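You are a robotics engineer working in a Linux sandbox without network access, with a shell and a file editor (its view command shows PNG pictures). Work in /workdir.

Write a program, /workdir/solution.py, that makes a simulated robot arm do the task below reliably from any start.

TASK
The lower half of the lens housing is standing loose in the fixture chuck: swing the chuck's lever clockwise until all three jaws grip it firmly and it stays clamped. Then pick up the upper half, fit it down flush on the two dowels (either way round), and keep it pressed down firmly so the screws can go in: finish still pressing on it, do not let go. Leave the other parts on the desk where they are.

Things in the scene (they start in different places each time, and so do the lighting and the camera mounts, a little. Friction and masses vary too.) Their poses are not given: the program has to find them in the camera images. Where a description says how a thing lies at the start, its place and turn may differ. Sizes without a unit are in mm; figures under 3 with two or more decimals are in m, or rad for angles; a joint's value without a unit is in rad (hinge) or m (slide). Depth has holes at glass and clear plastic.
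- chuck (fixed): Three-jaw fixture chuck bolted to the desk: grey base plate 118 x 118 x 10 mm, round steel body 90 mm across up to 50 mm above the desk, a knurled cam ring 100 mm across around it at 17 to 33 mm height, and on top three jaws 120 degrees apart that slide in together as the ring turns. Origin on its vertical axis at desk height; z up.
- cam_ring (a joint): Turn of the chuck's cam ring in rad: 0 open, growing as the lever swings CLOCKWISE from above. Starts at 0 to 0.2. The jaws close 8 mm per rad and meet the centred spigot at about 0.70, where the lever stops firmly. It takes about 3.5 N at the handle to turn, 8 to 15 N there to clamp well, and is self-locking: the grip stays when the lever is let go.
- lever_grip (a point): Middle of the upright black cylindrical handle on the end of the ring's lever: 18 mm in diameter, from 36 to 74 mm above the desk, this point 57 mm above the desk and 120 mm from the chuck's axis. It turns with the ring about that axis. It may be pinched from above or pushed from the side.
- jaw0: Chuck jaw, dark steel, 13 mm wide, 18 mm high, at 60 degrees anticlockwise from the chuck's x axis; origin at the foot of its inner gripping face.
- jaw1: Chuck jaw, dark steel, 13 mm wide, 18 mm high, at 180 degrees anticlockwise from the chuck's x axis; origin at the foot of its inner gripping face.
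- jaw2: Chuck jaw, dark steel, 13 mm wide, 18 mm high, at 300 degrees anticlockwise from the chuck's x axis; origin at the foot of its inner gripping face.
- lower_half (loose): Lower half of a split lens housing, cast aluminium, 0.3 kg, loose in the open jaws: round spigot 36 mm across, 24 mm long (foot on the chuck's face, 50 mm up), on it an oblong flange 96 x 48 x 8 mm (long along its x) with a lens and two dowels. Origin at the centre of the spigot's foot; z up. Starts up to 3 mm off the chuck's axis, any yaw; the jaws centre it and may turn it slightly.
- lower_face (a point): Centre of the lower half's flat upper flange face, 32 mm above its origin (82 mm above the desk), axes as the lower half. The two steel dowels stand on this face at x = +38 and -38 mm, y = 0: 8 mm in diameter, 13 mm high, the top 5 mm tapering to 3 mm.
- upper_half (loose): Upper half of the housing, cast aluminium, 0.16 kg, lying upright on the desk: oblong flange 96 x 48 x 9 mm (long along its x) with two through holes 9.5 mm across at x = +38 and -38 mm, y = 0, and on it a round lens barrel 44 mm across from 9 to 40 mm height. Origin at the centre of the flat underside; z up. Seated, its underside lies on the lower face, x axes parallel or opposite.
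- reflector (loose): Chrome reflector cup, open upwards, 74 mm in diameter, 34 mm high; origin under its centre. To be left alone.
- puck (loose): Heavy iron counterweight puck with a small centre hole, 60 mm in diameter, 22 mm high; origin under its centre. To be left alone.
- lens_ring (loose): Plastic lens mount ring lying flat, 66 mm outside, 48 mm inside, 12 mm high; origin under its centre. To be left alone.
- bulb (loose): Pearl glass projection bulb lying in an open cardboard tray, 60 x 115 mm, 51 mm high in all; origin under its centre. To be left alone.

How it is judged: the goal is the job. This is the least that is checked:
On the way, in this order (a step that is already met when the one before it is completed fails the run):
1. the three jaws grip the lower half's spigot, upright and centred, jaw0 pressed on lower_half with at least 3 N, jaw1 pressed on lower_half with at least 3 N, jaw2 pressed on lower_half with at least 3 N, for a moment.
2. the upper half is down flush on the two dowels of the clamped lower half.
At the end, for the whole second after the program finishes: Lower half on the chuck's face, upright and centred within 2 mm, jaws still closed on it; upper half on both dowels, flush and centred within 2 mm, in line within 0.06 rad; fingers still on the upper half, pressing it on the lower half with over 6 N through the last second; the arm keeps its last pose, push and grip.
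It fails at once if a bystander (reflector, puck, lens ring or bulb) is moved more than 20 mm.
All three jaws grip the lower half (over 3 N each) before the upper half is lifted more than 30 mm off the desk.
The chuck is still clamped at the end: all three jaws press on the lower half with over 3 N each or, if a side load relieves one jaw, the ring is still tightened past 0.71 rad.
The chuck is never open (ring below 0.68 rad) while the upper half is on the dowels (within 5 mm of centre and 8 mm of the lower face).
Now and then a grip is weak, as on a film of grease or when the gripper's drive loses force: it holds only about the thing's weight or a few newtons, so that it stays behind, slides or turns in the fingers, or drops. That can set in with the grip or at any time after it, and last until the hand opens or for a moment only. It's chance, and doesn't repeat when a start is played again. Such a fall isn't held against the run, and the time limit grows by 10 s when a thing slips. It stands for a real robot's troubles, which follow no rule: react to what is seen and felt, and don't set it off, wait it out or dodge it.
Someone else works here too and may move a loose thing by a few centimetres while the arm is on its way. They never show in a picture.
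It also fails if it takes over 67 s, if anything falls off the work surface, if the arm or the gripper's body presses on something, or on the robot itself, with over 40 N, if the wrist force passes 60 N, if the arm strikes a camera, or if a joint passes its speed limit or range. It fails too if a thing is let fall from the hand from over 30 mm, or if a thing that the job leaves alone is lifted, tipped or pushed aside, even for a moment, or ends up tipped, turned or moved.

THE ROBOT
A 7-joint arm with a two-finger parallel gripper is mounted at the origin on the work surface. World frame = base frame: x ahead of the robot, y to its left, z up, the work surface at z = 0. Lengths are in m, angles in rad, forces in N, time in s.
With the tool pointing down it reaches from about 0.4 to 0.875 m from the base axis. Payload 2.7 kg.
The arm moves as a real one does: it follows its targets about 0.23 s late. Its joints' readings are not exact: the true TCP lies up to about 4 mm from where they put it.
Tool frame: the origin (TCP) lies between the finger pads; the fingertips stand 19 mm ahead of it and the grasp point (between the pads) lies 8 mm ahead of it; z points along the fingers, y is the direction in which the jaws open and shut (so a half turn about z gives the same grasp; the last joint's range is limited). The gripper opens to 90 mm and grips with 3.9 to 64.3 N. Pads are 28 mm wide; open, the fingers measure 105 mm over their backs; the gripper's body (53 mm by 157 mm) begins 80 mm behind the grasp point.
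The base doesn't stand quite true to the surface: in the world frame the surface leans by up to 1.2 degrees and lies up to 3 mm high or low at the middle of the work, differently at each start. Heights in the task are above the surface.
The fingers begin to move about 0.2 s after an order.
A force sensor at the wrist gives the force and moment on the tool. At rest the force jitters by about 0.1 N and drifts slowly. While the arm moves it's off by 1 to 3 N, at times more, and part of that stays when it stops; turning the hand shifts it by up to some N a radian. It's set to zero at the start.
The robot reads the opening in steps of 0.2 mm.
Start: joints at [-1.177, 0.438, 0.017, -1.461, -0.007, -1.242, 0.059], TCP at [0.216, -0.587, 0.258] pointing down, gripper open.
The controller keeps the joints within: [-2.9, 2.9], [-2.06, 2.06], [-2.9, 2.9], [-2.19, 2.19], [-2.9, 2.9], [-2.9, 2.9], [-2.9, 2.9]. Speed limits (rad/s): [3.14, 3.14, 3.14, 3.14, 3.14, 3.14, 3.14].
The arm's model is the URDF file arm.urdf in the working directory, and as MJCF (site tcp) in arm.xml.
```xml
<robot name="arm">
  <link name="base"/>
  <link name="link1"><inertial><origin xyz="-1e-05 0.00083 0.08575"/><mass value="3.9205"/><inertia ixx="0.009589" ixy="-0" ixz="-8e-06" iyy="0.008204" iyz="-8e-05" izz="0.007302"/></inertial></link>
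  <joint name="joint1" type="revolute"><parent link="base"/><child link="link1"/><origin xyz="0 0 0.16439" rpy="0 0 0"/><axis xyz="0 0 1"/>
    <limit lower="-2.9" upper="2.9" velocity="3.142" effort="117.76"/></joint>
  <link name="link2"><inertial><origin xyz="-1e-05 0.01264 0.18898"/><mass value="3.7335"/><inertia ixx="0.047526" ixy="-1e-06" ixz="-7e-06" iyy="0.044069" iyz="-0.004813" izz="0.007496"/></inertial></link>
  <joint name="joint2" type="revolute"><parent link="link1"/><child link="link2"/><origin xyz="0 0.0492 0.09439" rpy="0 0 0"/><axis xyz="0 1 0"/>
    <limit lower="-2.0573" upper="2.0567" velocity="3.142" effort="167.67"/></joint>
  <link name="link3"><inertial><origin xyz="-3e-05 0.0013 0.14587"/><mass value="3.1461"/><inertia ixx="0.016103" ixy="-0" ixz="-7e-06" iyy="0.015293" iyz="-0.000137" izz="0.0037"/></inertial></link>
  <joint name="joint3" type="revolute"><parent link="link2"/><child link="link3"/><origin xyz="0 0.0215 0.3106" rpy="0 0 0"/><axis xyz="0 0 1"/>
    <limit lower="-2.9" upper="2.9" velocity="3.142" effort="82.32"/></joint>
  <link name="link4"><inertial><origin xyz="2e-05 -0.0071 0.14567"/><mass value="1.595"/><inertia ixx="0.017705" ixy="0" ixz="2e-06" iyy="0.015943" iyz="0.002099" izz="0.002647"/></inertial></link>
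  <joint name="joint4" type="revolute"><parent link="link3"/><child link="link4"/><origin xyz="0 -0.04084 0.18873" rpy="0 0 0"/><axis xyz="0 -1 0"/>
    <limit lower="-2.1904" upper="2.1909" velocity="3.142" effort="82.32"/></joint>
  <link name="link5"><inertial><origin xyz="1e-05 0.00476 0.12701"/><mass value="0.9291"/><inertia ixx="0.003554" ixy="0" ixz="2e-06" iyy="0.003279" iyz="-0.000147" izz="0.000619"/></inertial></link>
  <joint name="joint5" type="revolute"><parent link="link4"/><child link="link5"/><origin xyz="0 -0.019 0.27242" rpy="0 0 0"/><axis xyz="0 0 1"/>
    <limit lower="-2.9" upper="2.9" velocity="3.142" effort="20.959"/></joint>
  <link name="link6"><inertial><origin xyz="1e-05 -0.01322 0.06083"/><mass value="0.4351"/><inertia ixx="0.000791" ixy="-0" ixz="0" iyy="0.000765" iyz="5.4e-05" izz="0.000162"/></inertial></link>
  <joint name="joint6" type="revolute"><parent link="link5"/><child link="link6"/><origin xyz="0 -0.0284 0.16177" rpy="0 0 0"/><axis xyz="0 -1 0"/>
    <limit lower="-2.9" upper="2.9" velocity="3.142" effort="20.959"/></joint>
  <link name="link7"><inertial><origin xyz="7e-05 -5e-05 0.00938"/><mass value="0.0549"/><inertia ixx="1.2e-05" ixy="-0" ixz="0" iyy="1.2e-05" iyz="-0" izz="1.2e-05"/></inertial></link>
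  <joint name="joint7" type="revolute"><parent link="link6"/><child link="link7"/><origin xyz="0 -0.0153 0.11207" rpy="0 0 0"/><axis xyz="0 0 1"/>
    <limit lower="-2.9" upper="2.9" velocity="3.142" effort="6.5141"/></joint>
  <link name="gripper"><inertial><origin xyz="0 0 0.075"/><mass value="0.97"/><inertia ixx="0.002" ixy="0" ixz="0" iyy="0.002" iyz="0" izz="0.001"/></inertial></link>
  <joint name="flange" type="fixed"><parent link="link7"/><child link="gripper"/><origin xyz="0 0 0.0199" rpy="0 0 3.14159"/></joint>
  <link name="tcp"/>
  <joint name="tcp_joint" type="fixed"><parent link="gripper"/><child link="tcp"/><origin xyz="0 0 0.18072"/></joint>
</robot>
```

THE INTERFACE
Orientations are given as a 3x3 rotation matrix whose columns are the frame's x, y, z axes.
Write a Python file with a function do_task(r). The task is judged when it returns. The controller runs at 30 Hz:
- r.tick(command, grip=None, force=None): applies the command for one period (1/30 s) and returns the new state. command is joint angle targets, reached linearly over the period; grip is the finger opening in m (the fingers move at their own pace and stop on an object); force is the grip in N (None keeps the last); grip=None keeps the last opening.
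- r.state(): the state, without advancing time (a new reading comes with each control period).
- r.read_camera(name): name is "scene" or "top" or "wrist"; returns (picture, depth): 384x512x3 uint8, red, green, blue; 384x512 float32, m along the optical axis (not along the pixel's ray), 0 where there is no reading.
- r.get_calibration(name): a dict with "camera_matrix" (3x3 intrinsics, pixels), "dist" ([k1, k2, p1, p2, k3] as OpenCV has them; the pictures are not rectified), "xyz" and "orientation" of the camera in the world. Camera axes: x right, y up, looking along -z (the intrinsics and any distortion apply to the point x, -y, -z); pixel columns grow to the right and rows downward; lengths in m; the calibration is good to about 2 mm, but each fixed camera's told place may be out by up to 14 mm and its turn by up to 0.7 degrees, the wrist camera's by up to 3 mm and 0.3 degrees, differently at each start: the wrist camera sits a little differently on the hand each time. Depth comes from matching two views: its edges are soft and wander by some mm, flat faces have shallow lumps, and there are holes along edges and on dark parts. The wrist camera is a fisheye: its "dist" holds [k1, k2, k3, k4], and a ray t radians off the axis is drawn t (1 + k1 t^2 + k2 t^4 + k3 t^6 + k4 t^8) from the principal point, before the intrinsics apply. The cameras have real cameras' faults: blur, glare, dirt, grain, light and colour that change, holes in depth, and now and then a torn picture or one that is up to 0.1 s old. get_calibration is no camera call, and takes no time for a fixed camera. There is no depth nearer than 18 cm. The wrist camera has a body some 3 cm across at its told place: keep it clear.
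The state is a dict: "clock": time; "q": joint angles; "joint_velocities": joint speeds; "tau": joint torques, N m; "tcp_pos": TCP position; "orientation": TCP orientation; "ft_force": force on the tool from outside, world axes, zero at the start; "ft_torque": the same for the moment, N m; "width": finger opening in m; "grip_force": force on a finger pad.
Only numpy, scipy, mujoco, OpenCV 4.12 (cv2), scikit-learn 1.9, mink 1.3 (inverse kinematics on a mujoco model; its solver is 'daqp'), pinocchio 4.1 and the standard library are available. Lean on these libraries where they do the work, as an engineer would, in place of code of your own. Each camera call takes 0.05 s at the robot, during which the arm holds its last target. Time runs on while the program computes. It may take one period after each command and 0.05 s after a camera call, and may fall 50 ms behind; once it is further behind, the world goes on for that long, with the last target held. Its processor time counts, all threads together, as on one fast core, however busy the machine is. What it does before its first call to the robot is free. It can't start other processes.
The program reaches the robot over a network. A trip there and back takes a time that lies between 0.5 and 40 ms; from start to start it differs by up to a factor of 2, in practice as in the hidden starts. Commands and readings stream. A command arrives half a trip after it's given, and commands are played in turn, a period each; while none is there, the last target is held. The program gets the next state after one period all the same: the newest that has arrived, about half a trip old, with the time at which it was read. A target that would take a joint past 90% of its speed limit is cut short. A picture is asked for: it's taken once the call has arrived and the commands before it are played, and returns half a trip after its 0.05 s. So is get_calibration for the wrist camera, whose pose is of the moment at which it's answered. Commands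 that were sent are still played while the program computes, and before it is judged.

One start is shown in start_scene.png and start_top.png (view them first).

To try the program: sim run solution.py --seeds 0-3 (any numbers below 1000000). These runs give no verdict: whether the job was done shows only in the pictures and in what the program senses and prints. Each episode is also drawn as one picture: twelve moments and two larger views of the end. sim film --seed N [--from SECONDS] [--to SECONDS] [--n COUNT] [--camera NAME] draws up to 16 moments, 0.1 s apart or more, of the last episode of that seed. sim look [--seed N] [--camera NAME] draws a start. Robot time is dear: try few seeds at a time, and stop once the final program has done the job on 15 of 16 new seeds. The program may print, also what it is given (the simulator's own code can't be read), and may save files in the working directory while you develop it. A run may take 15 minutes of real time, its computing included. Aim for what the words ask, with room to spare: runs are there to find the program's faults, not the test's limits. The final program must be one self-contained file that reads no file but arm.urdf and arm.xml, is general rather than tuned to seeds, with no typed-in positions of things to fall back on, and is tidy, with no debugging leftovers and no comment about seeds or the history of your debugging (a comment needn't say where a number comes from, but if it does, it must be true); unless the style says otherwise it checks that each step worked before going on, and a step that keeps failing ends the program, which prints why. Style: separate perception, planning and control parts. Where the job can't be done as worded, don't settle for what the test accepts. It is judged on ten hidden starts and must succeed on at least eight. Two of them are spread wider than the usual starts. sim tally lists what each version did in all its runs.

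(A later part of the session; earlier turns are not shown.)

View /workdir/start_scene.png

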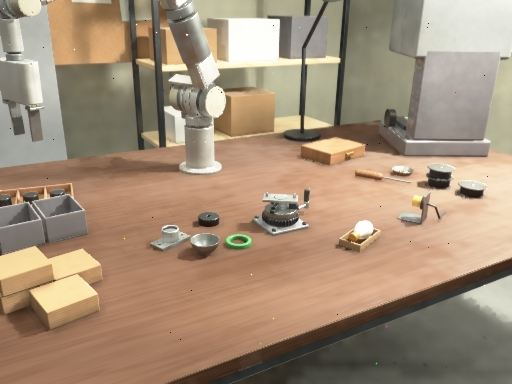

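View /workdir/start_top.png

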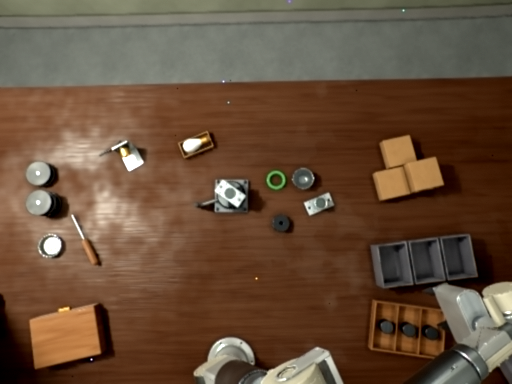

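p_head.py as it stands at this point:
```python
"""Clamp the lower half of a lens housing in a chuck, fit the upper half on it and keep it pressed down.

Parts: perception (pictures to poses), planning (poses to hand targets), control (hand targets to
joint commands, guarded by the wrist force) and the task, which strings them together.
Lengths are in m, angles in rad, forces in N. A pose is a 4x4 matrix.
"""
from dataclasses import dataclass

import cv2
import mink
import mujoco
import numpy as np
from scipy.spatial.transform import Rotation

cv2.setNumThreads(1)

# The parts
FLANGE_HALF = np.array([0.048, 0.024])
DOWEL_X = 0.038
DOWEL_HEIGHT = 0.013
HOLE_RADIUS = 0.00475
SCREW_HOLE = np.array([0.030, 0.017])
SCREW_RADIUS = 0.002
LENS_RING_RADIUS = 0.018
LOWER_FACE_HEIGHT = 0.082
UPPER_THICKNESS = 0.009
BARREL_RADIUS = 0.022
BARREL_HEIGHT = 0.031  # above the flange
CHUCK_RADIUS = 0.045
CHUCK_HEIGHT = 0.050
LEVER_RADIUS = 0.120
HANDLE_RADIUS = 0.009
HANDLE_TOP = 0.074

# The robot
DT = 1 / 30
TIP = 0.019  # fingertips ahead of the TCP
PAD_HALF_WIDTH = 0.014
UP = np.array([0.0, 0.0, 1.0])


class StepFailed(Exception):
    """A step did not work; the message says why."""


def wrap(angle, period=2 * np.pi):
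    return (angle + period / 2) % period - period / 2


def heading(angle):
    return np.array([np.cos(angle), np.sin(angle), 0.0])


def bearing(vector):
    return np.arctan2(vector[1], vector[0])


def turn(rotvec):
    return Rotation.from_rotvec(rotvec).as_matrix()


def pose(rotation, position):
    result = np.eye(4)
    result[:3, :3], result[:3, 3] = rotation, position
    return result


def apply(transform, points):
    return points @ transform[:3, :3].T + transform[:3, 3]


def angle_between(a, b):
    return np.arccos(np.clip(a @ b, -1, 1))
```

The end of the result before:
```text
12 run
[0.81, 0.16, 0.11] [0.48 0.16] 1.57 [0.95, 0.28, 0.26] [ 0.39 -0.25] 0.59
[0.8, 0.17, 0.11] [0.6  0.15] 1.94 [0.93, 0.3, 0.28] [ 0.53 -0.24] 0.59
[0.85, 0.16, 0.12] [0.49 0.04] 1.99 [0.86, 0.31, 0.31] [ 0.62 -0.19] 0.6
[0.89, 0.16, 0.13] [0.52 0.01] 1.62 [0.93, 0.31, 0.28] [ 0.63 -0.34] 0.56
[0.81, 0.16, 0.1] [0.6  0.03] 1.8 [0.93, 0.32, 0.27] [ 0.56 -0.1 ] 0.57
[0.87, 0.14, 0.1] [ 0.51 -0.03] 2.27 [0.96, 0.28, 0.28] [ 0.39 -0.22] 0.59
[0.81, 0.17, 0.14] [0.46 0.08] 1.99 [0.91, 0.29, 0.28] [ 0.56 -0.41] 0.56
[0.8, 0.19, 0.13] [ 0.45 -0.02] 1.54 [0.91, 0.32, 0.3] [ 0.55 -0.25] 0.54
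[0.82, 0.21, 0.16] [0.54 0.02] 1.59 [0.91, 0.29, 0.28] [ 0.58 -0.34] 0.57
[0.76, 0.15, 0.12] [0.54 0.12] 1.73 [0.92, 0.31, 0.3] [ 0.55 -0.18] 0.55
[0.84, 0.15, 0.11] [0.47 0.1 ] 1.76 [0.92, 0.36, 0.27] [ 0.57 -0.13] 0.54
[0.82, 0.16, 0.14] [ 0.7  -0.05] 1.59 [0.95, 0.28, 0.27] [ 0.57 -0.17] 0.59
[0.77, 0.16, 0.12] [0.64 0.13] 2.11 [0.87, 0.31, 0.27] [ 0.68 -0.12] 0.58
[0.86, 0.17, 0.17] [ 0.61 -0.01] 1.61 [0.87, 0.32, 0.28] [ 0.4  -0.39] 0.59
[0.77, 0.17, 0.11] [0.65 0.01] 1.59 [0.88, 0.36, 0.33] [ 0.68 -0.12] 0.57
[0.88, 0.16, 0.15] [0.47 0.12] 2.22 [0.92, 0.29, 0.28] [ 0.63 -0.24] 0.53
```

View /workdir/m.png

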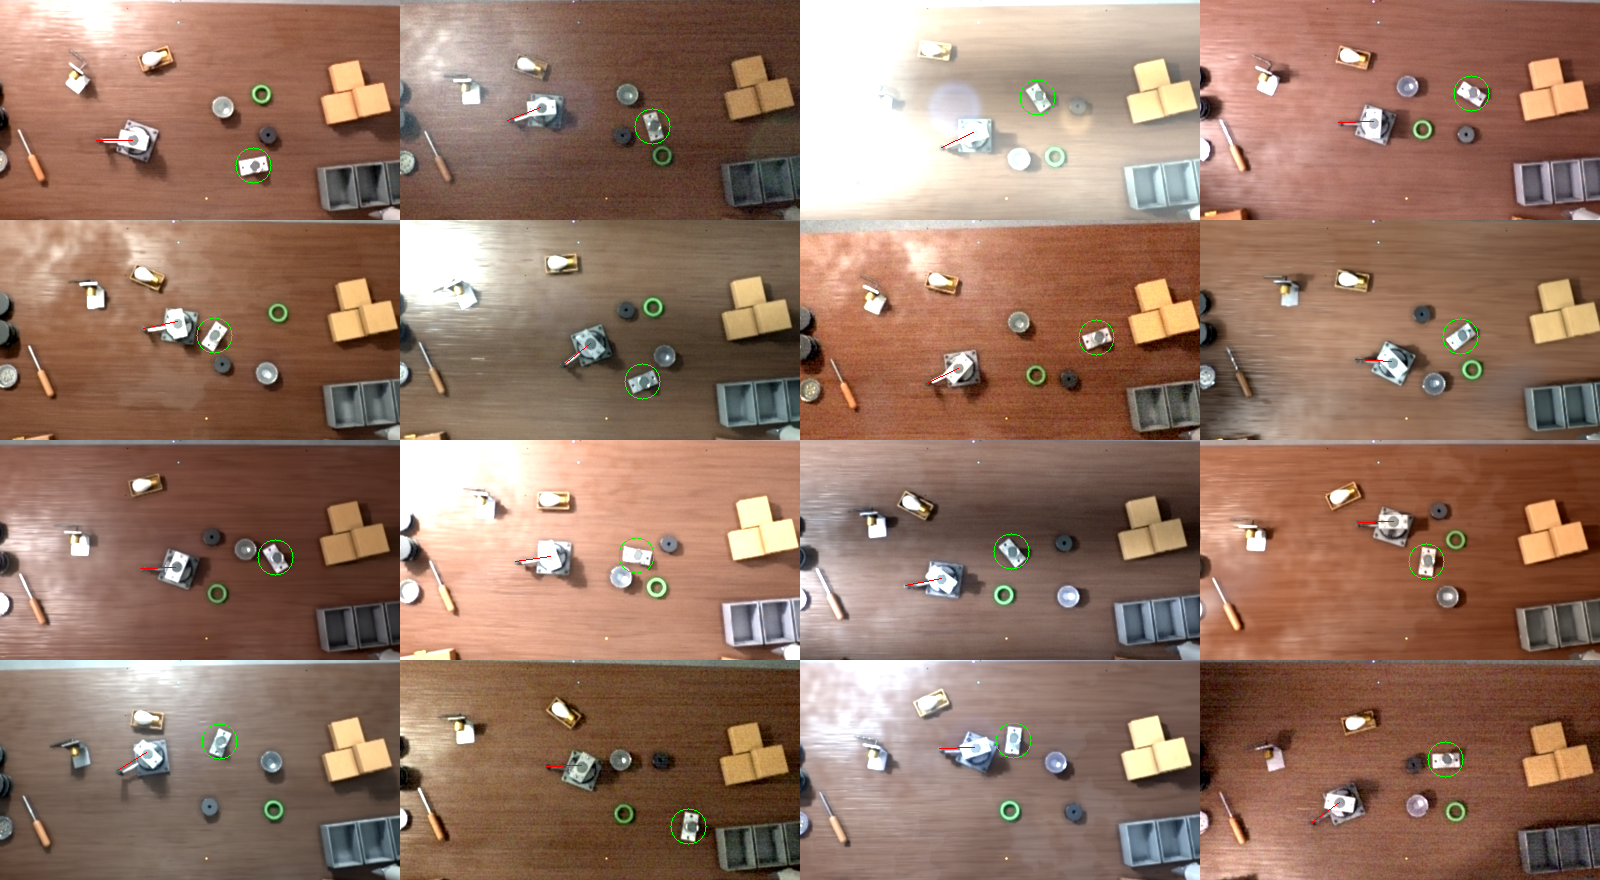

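```bash
cd /workdir; cat > t2.py <<'E'
import pickle,glob,time
exec(open('p_head.py').read()+open('p_perc.py').read())
I=[]
for f in sorted(glob.glob('d/e_*')):
  o=pickle.load(open(f,'rb')); L=Lens(o['w'][0][1],True)
  for n,c,(im,d),s in o['w'][1:7]:
    t=time.time(); v=View(L,pose(c['orientation'],c['xyz']),im,d); dk=Desk(v); g=Grid(s['tcp_pos'],.15,.002); hand=(pose(s['orientation'],s['tcp_pos']),s['width'])
    if n[0]=='c': sc,xy,yaw=find_chuck(v,dk,g,.006)[0]; F=LOWER_FACE; h=.082
    else: sc,xy,yaw=find_upper(v,dk,g); F=UPPER_FACE; h=.009
    t1=time.time(); T=snap_to_edges(v,F,dk.level_pose(xy,h,yaw),hand,.005,.15); t2=time.time(); T,q=fit_face(v,F,T,hand)
    print(n,round(sc,2),xy.round(4),round(yaw,2),'|',(T[:3,3]*1e3).round(1),round(dk.height_of(T[:3,3])*1e3,1),round(bearing(T[:3,0]),3),round(q,2),np.round([t1-t,t2-t1,time.time()-t2],2))
    if n[0]=='c':
        try: print('   handle',find_handle(v,dk,T[:3,3])*1e3)
        except StepFailed as e: print(e)
    x,y=np.mgrid[-275:275,-175:175]*.0002; fl=v.brightness_at(apply(T,np.dstack([x,y,0*x]))); fl=cv2.cvtColor(np.nan_to_num(fl).astype('u1'),cv2.COLOR_GRAY2BGR)
    for p in visible_edges(v,F,T,hand)[0]: cv2.circle(fl,(int(round(p[1]/.0002+175)),int(round(p[0]/.0002+275))),1,(0,0,255))
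    I.append(fl)
cv2.imwrite('m.png',np.vstack([np.hstack(I[i:i+6]) for i in (0,6)]))
E
OMP_NUM_THREADS=1 python t2.py
```

View /workdir/m.png

```text
chuck22 0.74 [0.65   0.0092] 1.92 | [650.7   9.6  77.2] 81.5 1.88 0.56 [0.12 0.02 0.01]
   handle [650.35195783 128.7889994   71.14349424]
chuck15 0.69 [0.6484 0.0111] 1.92 | [650.6  10.4  77.3] 81.7 1.88 0.59 [0.14 0.02 0.01]
   handle [650.9690033  128.9692495   70.98532441]
chuck15b 0.74 [0.6462 0.0111] 1.92 | [647.   13.   77.1] 81.7 1.882 0.59 [0.14 0.02 0.01]
   handle [645.53876552 131.14187332  70.97087947]
up15 0.75 [ 0.6909 -0.1218] 2.97 | [ 693.  -121.     1.6] 8.8 3.008 0.84 [0.11 0.02 0.01]
up08 0.75 [ 0.6913 -0.1209] 2.97 | [ 693.1 -120.8    1.7] 8.8 3.008 0.88 [0.11 0.02 0.02]
w44 0.58 [ 0.6931 -0.1209] 2.97 | [ 693.  -121.     1.6] 8.8 3.013 0.88 [0.15 0.01 0.01]
chuck22 0.74 [0.4727 0.1211] 1.57 | [474.9 123.6  84.4] 82.2 1.426 0.53 [0.15 0.02 0.01]
the lever's handle is not in view
chuck15 0.69 [0.4708 0.1211] 1.57 | [474.7 123.8  84.4] 82.1 1.428 0.58 [0.1  0.02 0.01]
the lever's handle is not in view
chuck15b 0.74 [0.4726 0.1211] 1.4 | [473.7 124.2  84.6] 82.4 1.426 0.59 [0.11 0.02 0.01]
   handle [404.92233626 219.93827537  77.3242913 ]
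up15 0.66 [ 0.6308 -0.2395] 1.57 | [ 630.9 -238.9    7.6] 9.7 1.634 0.81 [0.13 0.02 0.01]
up08 0.61 [ 0.631  -0.2386] 1.57 | [ 631.2 -238.8    7.7] 9.7 1.634 0.83 [0.14 0.01 0.01]
w44 0.53 [ 0.6308 -0.2385] 1.57 | [ 631.3 -238.7    7.5] 9.7 1.633 0.85 [0.15 0.02 0.02]
```

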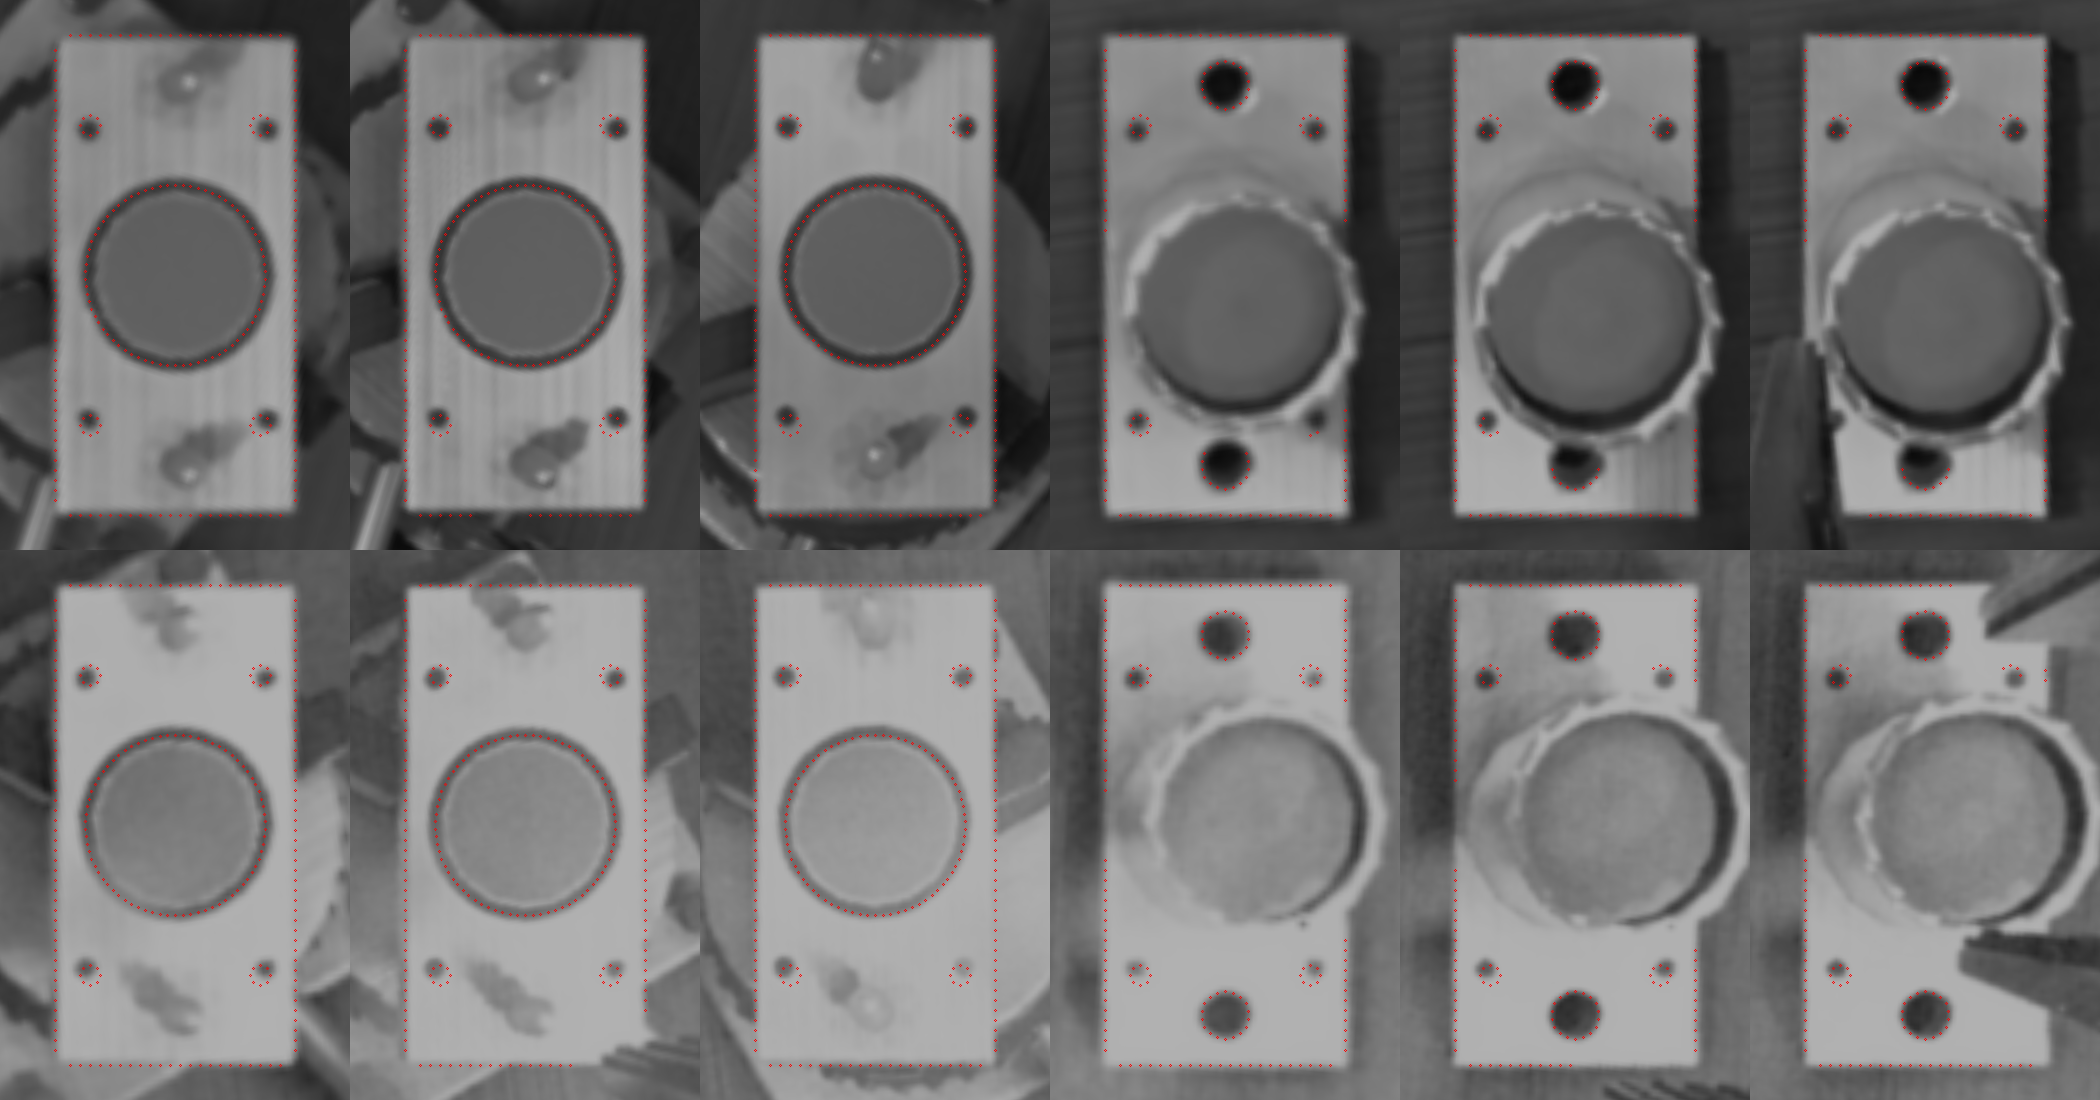

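```bash
cd /workdir; sed -i 's/SCREW_HOLE = .*/SCREW_HOLE = np.array([0.029, 0.018])/; s/LENS_RING_RADIUS = 0.018/LENS_RING_RADIUS = 0.0195/' p_head.py; OMP_NUM_THREADS=1 python t2.py | cut -c1-110
cat > p_ctl.py <<'E'
# ---------------------------------------------------------------- control

class Arm:
    """Moves the hand along Cartesian paths and works the gripper."""

    def __init__(self, robot):
        self.robot = robot
        model = mujoco.MjModel.from_xml_path("arm.xml")
        self.configuration = mink.Configuration(model)
        self.hand_task = mink.FrameTask("tcp", "site", position_cost=1.0, orientation_cost=0.5, lm_damping=1e-4)
        self.elbow_task = mink.PostureTask(model, cost=[1e-4, 1e-4, 1e-2, 1e-4, 1e-4, 1e-4, 1e-4])
        self.limits = [mink.ConfigurationLimit(model, min_distance_from_limits=0.02)]
        self.state = robot.state()
        self.configuration.update(self.state["q"])
        self.target = self.configuration.get_transform_frame_to_world("tcp", "site").as_matrix()
        self.bias = np.zeros(3)

    @property
    def hand(self):
        return pose(self.state["orientation"], self.state["tcp_pos"])

    @property
    def force(self):
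        return self.state["ft_force"] - self.bias

    def step(self, target, **grip):
        """Command one period."""
        self.target = target
        self.hand_task.set_target(mink.SE3.from_matrix(target))
        self.elbow_task.set_target(self.configuration.q * [1, 1, 0.97, 1, 1, 1, 1])
        for _ in range(2):
            velocity = mink.solve_ik(self.configuration, [self.hand_task, self.elbow_task], 1.0, "daqp",
                                     damping=1e-8, limits=self.limits)
            self.configuration.integrate_inplace(velocity, 1.0)
        self.state = self.robot.tick(self.configuration.q.copy(), **grip)

    def hold(self, seconds):
        """Stay put; returns the mean force."""
        forces = []
        for _ in range(round(seconds / DT)):
            self.step(self.target)
            forces.append(self.force)
        return np.mean(forces, axis=0)

    def tare(self):
        self.bias = self.bias + self.hold(0.2)

    def grip(self, opening, force):
        self.step(self.target, grip=opening, force=force)

    def follow(self, path, seconds, stop=None):
        """Run smoothly through path(0..1). Returns False if stop() cut it short."""
        count = int(np.ceil(seconds / DT))
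        for t in np.arange(1, count + 1) / count:
            self.step(path(t ** 3 * (10 - 15 * t + 6 * t * t)))
            if stop and stop():
                return False
        return True

    def move(self, goal, speed=0.4, stop=None):
        return self.follow(straight(self.target, goal), travel_time(self.target, goal, speed), stop)

    def settle(self):
        self.hold(0.5)


E
cat > p_plan.py <<'E'
# ---------------------------------------------------------------- planning

def wrist_turn(hand):
    """How far the hand is turned from pointing its x axis away from the base."""
    return wrap(bearing(hand[:3, 0]) - bearing(hand[:3, 3]))


def yaw_change(start, goal):
    """The hand's turn between two poses, taken the way round that the last joint allows."""
    return wrap(bearing(goal[:3, 3]) - bearing(start[:3, 3])) + wrist_turn(goal) - wrist_turn(start)


def straight(start, goal):
    """The straight path between two hand poses, as a function of 0..1."""
    spin = yaw_change(start, goal) * UP
    tilt = Rotation.from_matrix(goal[:3, :3] @ (turn(spin) @ start[:3, :3]).T).as_rotvec()
    return lambda u: pose(turn(u * tilt) @ turn(u * spin) @ start[:3, :3],
                          start[:3, 3] + u * (goal[:3, 3] - start[:3, 3]))


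def travel_time(start, goal, speed):
    distance, spin = np.linalg.norm(goal[:3, 3] - start[:3, 3]), abs(yaw_change(start, goal))
    return max(distance / speed, np.sqrt(5 * distance), spin / 1.1, np.sqrt(0.6 * spin), 0.2)


def shifted(frame, offset):
    return pose(frame[:3, :3], frame[:3, 3] + offset)


def hand_down(desk, xy, height, yaw):
    """The hand square to the desk, with its fingertips at a height above it."""
    return desk.level_pose(xy, height + TIP, yaw) @ np.diag([1.0, -1.0, -1.0, 1.0])


def easiest_yaw(xy, yaw, preferred_turn=0.0):
    """Of yaw and its opposite, the one that puts the wrist nearest to the preferred turn."""
    turns = [wrap(yaw + flip - bearing(xy)) for flip in (0, np.pi)]
    return bearing(xy) + min((t for t in turns if abs(t) < 2.4), key=lambda t: abs(t - preferred_turn))


def viewpoint(desk, xy, height, yaw, ahead):
    """A hand pose within reach that has the place `ahead` of the fingers, on the camera's side."""
    place = xy[:2] - ahead * heading(yaw)[:2]
    radius = np.linalg.norm(place)
    return hand_down(desk, place * np.clip(radius, 0.42, 0.84) / radius, height, yaw)


def lever_path(desk, axis, handle):
    """The hand's pose, shut fingers side on to the handle, as a function of its clockwise swing from the handle."""
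    start = bearing(handle - axis)
    radius = np.linalg.norm((handle - axis)[:2])
    yaw = easiest_yaw(handle, start - 0.3) + 0.3
    return lambda swing, height=0.054: hand_down(desk, axis + radius * heading(start - swing), height, yaw - swing)


E
cat > ex2_task.py <<'E'
def do_task(r):
    top=Lens(r.get_calibration('top'),False); c=r.get_calibration('top'); L=Lens(r.get_calibration('wrist'),True)
    a=Arm(r)
    v=View(top,pose(c['orientation'],c['xyz']),*r.read_camera('top')); dk=Desk(v); g=Grid([.55,0],.6,.005)
    _,axis,_=find_chuck(v,dk,g,.012)[0]; axis=dk.point(axis,0); lv=find_lever(v,dk,axis); _,uxy,uyaw=find_upper_from_afar(v,dk,g,1)[0]
    def look():
        a.settle(); c=r.get_calibration('wrist'); v=View(L,pose(c['orientation'],c['xyz']),*r.read_camera('wrist')); return v,Desk(v)
    def hand(): return a.hand,a.state['width']
    def lower(v,dk,xy):
        sc,xy,yaw=find_chuck(v,dk,Grid(xy,.11,.002),.006)[0]
        T,q=fit_face(v,LOWER_FACE,snap_to_edges(v,LOWER_FACE,dk.level_pose(xy,.082,yaw),hand(),.005,.15),hand()); print('lower',sc,T[:3,3],bearing(T[:3,0]),q); return T
    mid=axis+.06*heading(lv); a.grip(0,40)
    a.move(viewpoint(dk,mid,.17,easiest_yaw(mid,lv),.11))
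    v,dk=look(); T=lower(v,dk,axis); axis=dk.point(T[:3,3],0); h=find_handle(v,dk,axis)
    P=lever_path(dk,axis,h)
    a.move(P(-.27,.11)); a.move(P(-.27)); a.settle(); a.tare()
    a.follow(lambda u:P(-.27+u*.5),1.8); s=.23
    while s<.8:
        s+=.008/.12*DT; a.step(P(s)); f=a.force@heading(bearing(h-axis)-s+np.pi/2)
        if f>12: break
    print('swing',s,a.state['clock']); a.hold(1.5)
    a.follow(lambda u:P(s-u*.1),.7); a.move(P(s-.1,.15)); a.grip(.066,40)
    yaw=easiest_yaw(axis,bearing(T[:3,0])+np.pi/2)
    a.move(viewpoint(dk,axis,.15,yaw,.07)); v,dk=look(); T=lower(v,dk,axis); tw=wrist_turn(a.target)
    gy=easiest_yaw(uxy,uyaw+np.pi/2,tw); a.move(viewpoint(dk,uxy,.13,gy,.0))
    for hh in (.055,.013):
        v,d2=look(); sc,xy,y=find_upper(v,d2,Grid(uxy,.13,.002))
        U,q=fit_face(v,UPPER_FACE,snap_to_edges(v,UPPER_FACE,d2.level_pose(xy,.009,y),hand(),.005,.15),hand()); print('upper',sc,U[:3,3],q)
        a.move(hand_down(d2,U[:3,3],hh,easiest_yaw(xy,bearing(U[:3,0])+np.pi/2,wrist_turn(a.target))))
    a.hold(.3); a.grip(0.03,40); a.hold(1.); print('w',a.state['width'],a.state['grip_force'])
    G=np.linalg.inv(a.hand)@U
    def inhand(G):
        v,_=look(); U,q=fit_face(v,UPPER_FACE,snap_to_edges(v,UPPER_FACE,a.hand@G,hand(),.006,.15),hand(),.02); G=np.linalg.inv(a.hand)@U; print('inhand',G[:3,3]*1e3,G[:3,2],bearing(G[:3,0]),q); return G
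    G=inhand(G)
    a.move(shifted(a.target,.105*UP)); G=inhand(G)
    def seat(G):
        o=[T@pose(turn(f*UP),[0,0,.009])@np.linalg.inv(G) for f in (0,np.pi)]
        return min(o,key=lambda H:abs(wrap(bearing(H[:3,0])-yaw)))
    n=T[:3,2]; a.move(shifted(seat(G),.022*n)); G=inhand(G); S=seat(G)
    a.move(shifted(S,.016*n)); a.settle(); a.tare(); z=.016
    print('ins',a.state['clock'],(a.hand-a.target)[:3,3])
    while z>-.006 and a.force@n<12 and np.linalg.norm(a.force)<20:
        z-=.006*DT; a.step(shifted(S,z*n))
    print('z',z,a.state['clock']); a.hold(1.5); print(a.force,(a.hand-S)[:3,3]); inhand(G)
    a.grip(.03,4); a.hold(1); print(a.force)
    while z>-.016 and a.force@n<15:
        z-=.004*DT; a.step(shifted(S,z*n))
    a.hold(1); print(z,a.force,(a.hand-S)[:3,3]);a.grip(.03,30); a.hold(1); print(a.force); inhand(G)
E
cat > rec.py <<'E'

_inner=do_task
def do_task(r):
    import pickle,os,time,traceback
    log={'ticks':[],'imgs':[]}
    class R:
        def tick(s,q,**k):
            st=r.tick(q,**k); log['ticks'].append((np.array(q),k,st)); return st
        def state(s): return r.state()
        def get_calibration(s,n): c=r.get_calibration(n); log[n]=c; return c
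        def read_camera(s,n): x=r.read_camera(n); log['imgs'].append((n,log.get(n),x,r.state())); return x
    try: _inner(R())
    except Exception: print(traceback.format_exc())
    f=f'd/r_{int(time.time())%100000}_{os.getpid()}.pkl'; pickle.dump(log,open(f,'wb')); print(f)
E
cat p_head.py p_perc.py p_plan.py p_ctl.py ex2_task.py rec.py > ex2.py; sim run ex2.py --seeds 5-6
```

```text
chuck22 0.73 [0.65   0.0092] 1.92 | [650.2   9.4  75.8] 80.1 1.879 0.89 [0.12 0.02 0.01]
   handle [650.35195783 128.7889994   71.14349424]
chuck15 0.68 [0.6484 0.0111] 1.92 | [649.9   9.8  75.2] 79.7 1.879 0.95 [0.14 0.02 0.02]
   handle [650.9690033  128.9692495   70.98532441]
chuck15b 0.74 [0.6462 0.0111] 1.92 | [647.1  11.7  75. ] 79.5 1.88 0.91 [0.13 0.02 0.02]
   handle [645.53876552 131.14187332  70.97087947]
up15 0.75 [ 0.6909 -0.1218] 2.97 | [ 693.  -121.1    1.6] 8.7 3.009 0.98 [0.12 0.02 0.01]
up08 0.75 [ 0.6913 -0.1209] 2.97 | [ 693.1 -120.9    1.7] 8.8 3.009 0.98 [0.12 0.02 0.02]
w44 0.58 [ 0.6931 -0.1209] 2.97 | [ 693.  -121.     1.6] 8.8 3.013 0.98 [0.13 0.01 0.01]
chuck22 0.74 [0.4727 0.1211] 1.57 | [474.4 123.2  82.8] 80.6 1.425 0.87 [0.12 0.02 0.01]
the lever's handle is not in view
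chuck15 0.68 [0.4708 0.1211] 1.57 | [474.1 123.5  82.4] 80.1 1.427 0.9 [0.11 0.02 0.01]
the lever's handle is not in view
chuck15b 0.74 [0.4726 0.1211] 1.4 | [473.9 123.2  83.1] 80.9 1.426 0.83 [0.12 0.02 0.01]
   handle [404.92233626 219.93827537  77.3242913 ]
up15 0.66 [ 0.6308 -0.2395] 1.57 | [ 630.9 -239.     7.6] 9.7 1.634 0.9 [0.12 0.02 0.02]
up08 0.61 [ 0.631  -0.2386] 1.57 | [ 631.2 -238.8    7.7] 9.7 1.634 0.93 [0.15 0.02 0.02]
w44 0.53 [ 0.6308 -0.2385] 1.57 | [ 631.3 -238.8    7.6] 9.7 1.632 0.94 [0.15 0.02 0.02]
seed 5: ran (39.3 s, 1.06 s of it while the program computed)
  peaks (forces smoothed over 0.04 s; joint_speed as a share of its limit): {'wrist_N': 18.68, 'joint_speed': 0.68}
  printed:
    lower 0.81463456 [0.64682887 0.0116769  0.07441304] 1.8809215329554132 0.967741935483871
    swing 0.6655555555555581 14.5333
    lower 0.8157098 [0.65044948 0.01066667 0.07414596] 1.882526503361751 0.9879032258064516
    upper 0.6887386 [ 0.69018518 -0.11872092  0.00208708] 0.9593023255813954
    upper 0.5302823 [ 0.68995091 -0.11826945  0.00169546] 0.9838709677419355
    w 0.0434 40.00005662441254
    inhand [-0.4149138  -0.68141285 23.84811608] [-0.00842894  0.00236138 -0.99996169] -1.5694504360432757 0.9879518072289156
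    inhand [-0.36425257 -0.56346308 23.75925557] [-0.02112619  0.00379283 -0.99976962] -1.5689202167185041 0.9885057471264368
    inhand [-0.4845893  -0.7962393  24.63718743] [-3.52683927e-02 -4.46406300e-04 -9.99377777e-01] -1.5694937300196796 0.898876404494382
    ins 28.6167 [-5.42894642e-05  3.81800443e-05  8.75541615e-05]
    z -0.0016000000000000137 31.55
    [-5.27217717  0.83025953 17.19321893] [ 5.23855759e-04 -3.44978435e-05  1.77978556e-03]
    inhand [-0.10127716 -0.50327216 24.12721198] [-0.0475292   0.00246941 -0.9988668 ] -1.5695991814073138 0.9195402298850575
    [-1.97106782  2.14237248 11.71335959]
    -0.003733333333333348 [-4.42278635  2.29570565 18.90134952] [0.00085712 0.00019058 0.00014282]
    [-4.4888121   2.41210824 19.58485202]
    inhand [-0.71105086 -0.50304274 22.74252113] [-0.05677589 -0.00119112 -0.99838624] -1.5687776973086034 0.9069767441860465
    d/r_21733_7004.pkl
seed 6: ran (40.35 s, 1.09 s of it while the program computed)
  peaks (forces smoothed over 0.04 s; joint_speed as a share of its limit): {'wrist_N': 20.85, 'joint_speed': 0.88}
  printed:
    lower 0.41279578 [0.47600664 0.12269971 0.08526382] 1.4319553203471675 0.1935483870967742
    swing 0.46555555555555683 13.25
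    lower 0.8481555 [0.47465655 0.12274205 0.08277793] 1.4280328925997878 0.9798387096774194
    upper 0.6918179 [ 0.63092163 -0.23907089  0.00761381] 0.88
    upper 0.5244144 [ 0.63126463 -0.23881703  0.00761521] 0.9603174603174603
    w 0.0434 40.00012814998627
    inhand [ 0.59930296 -0.62395984 22.82639173] [ 4.20551816e-03  5.27748722e-05 -9.99991155e-01] -1.5688990647429524 1.0
    inhand [ 0.7535068  -0.73564029 22.69432318] [-0.00591085  0.00452247 -0.9999723 ] -1.5674404433254137 0.978021978021978
    inhand [ 0.61671787 -0.90584788 23.01338596] [-0.00617582  0.00313971 -0.999976  ] -1.5653978583750805 0.8555555555555555
    ins 29.1333 [-6.28390664e-05  6.22034202e-04  2.47051961e-04]
    z -0.0010000000000000135 31.9667
    [-5.11192034 -1.46983469 21.05392693] [0.00064617 0.00029984 0.00166296]
    inhand [ 0.77412659 -0.6652325  22.82212763] [-0.00236538  0.00214769 -0.9999949 ] -1.5663737505022495 0.7912087912087912
    [-0.23255968 -1.39752695 10.02898583]
    -0.005666666666666682 [-3.87509206 -1.92878594 22.12124981] [ 0.00126072  0.00044065 -0.00265015]
    [-3.93499364 -2.16779036 22.22612395]
    inhand [ 0.13783732 -0.60951101 18.71221283] [-0.01144937  0.00156262 -0.99993323] -1.5637543474451838 0.8375
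    d/r_21733_7006.pkl
seed 5 drawn, picture: /workdir/pics/film_18_5.png
seed 6 drawn, picture: /workdir/pics/film_18_6.png
2 run
```

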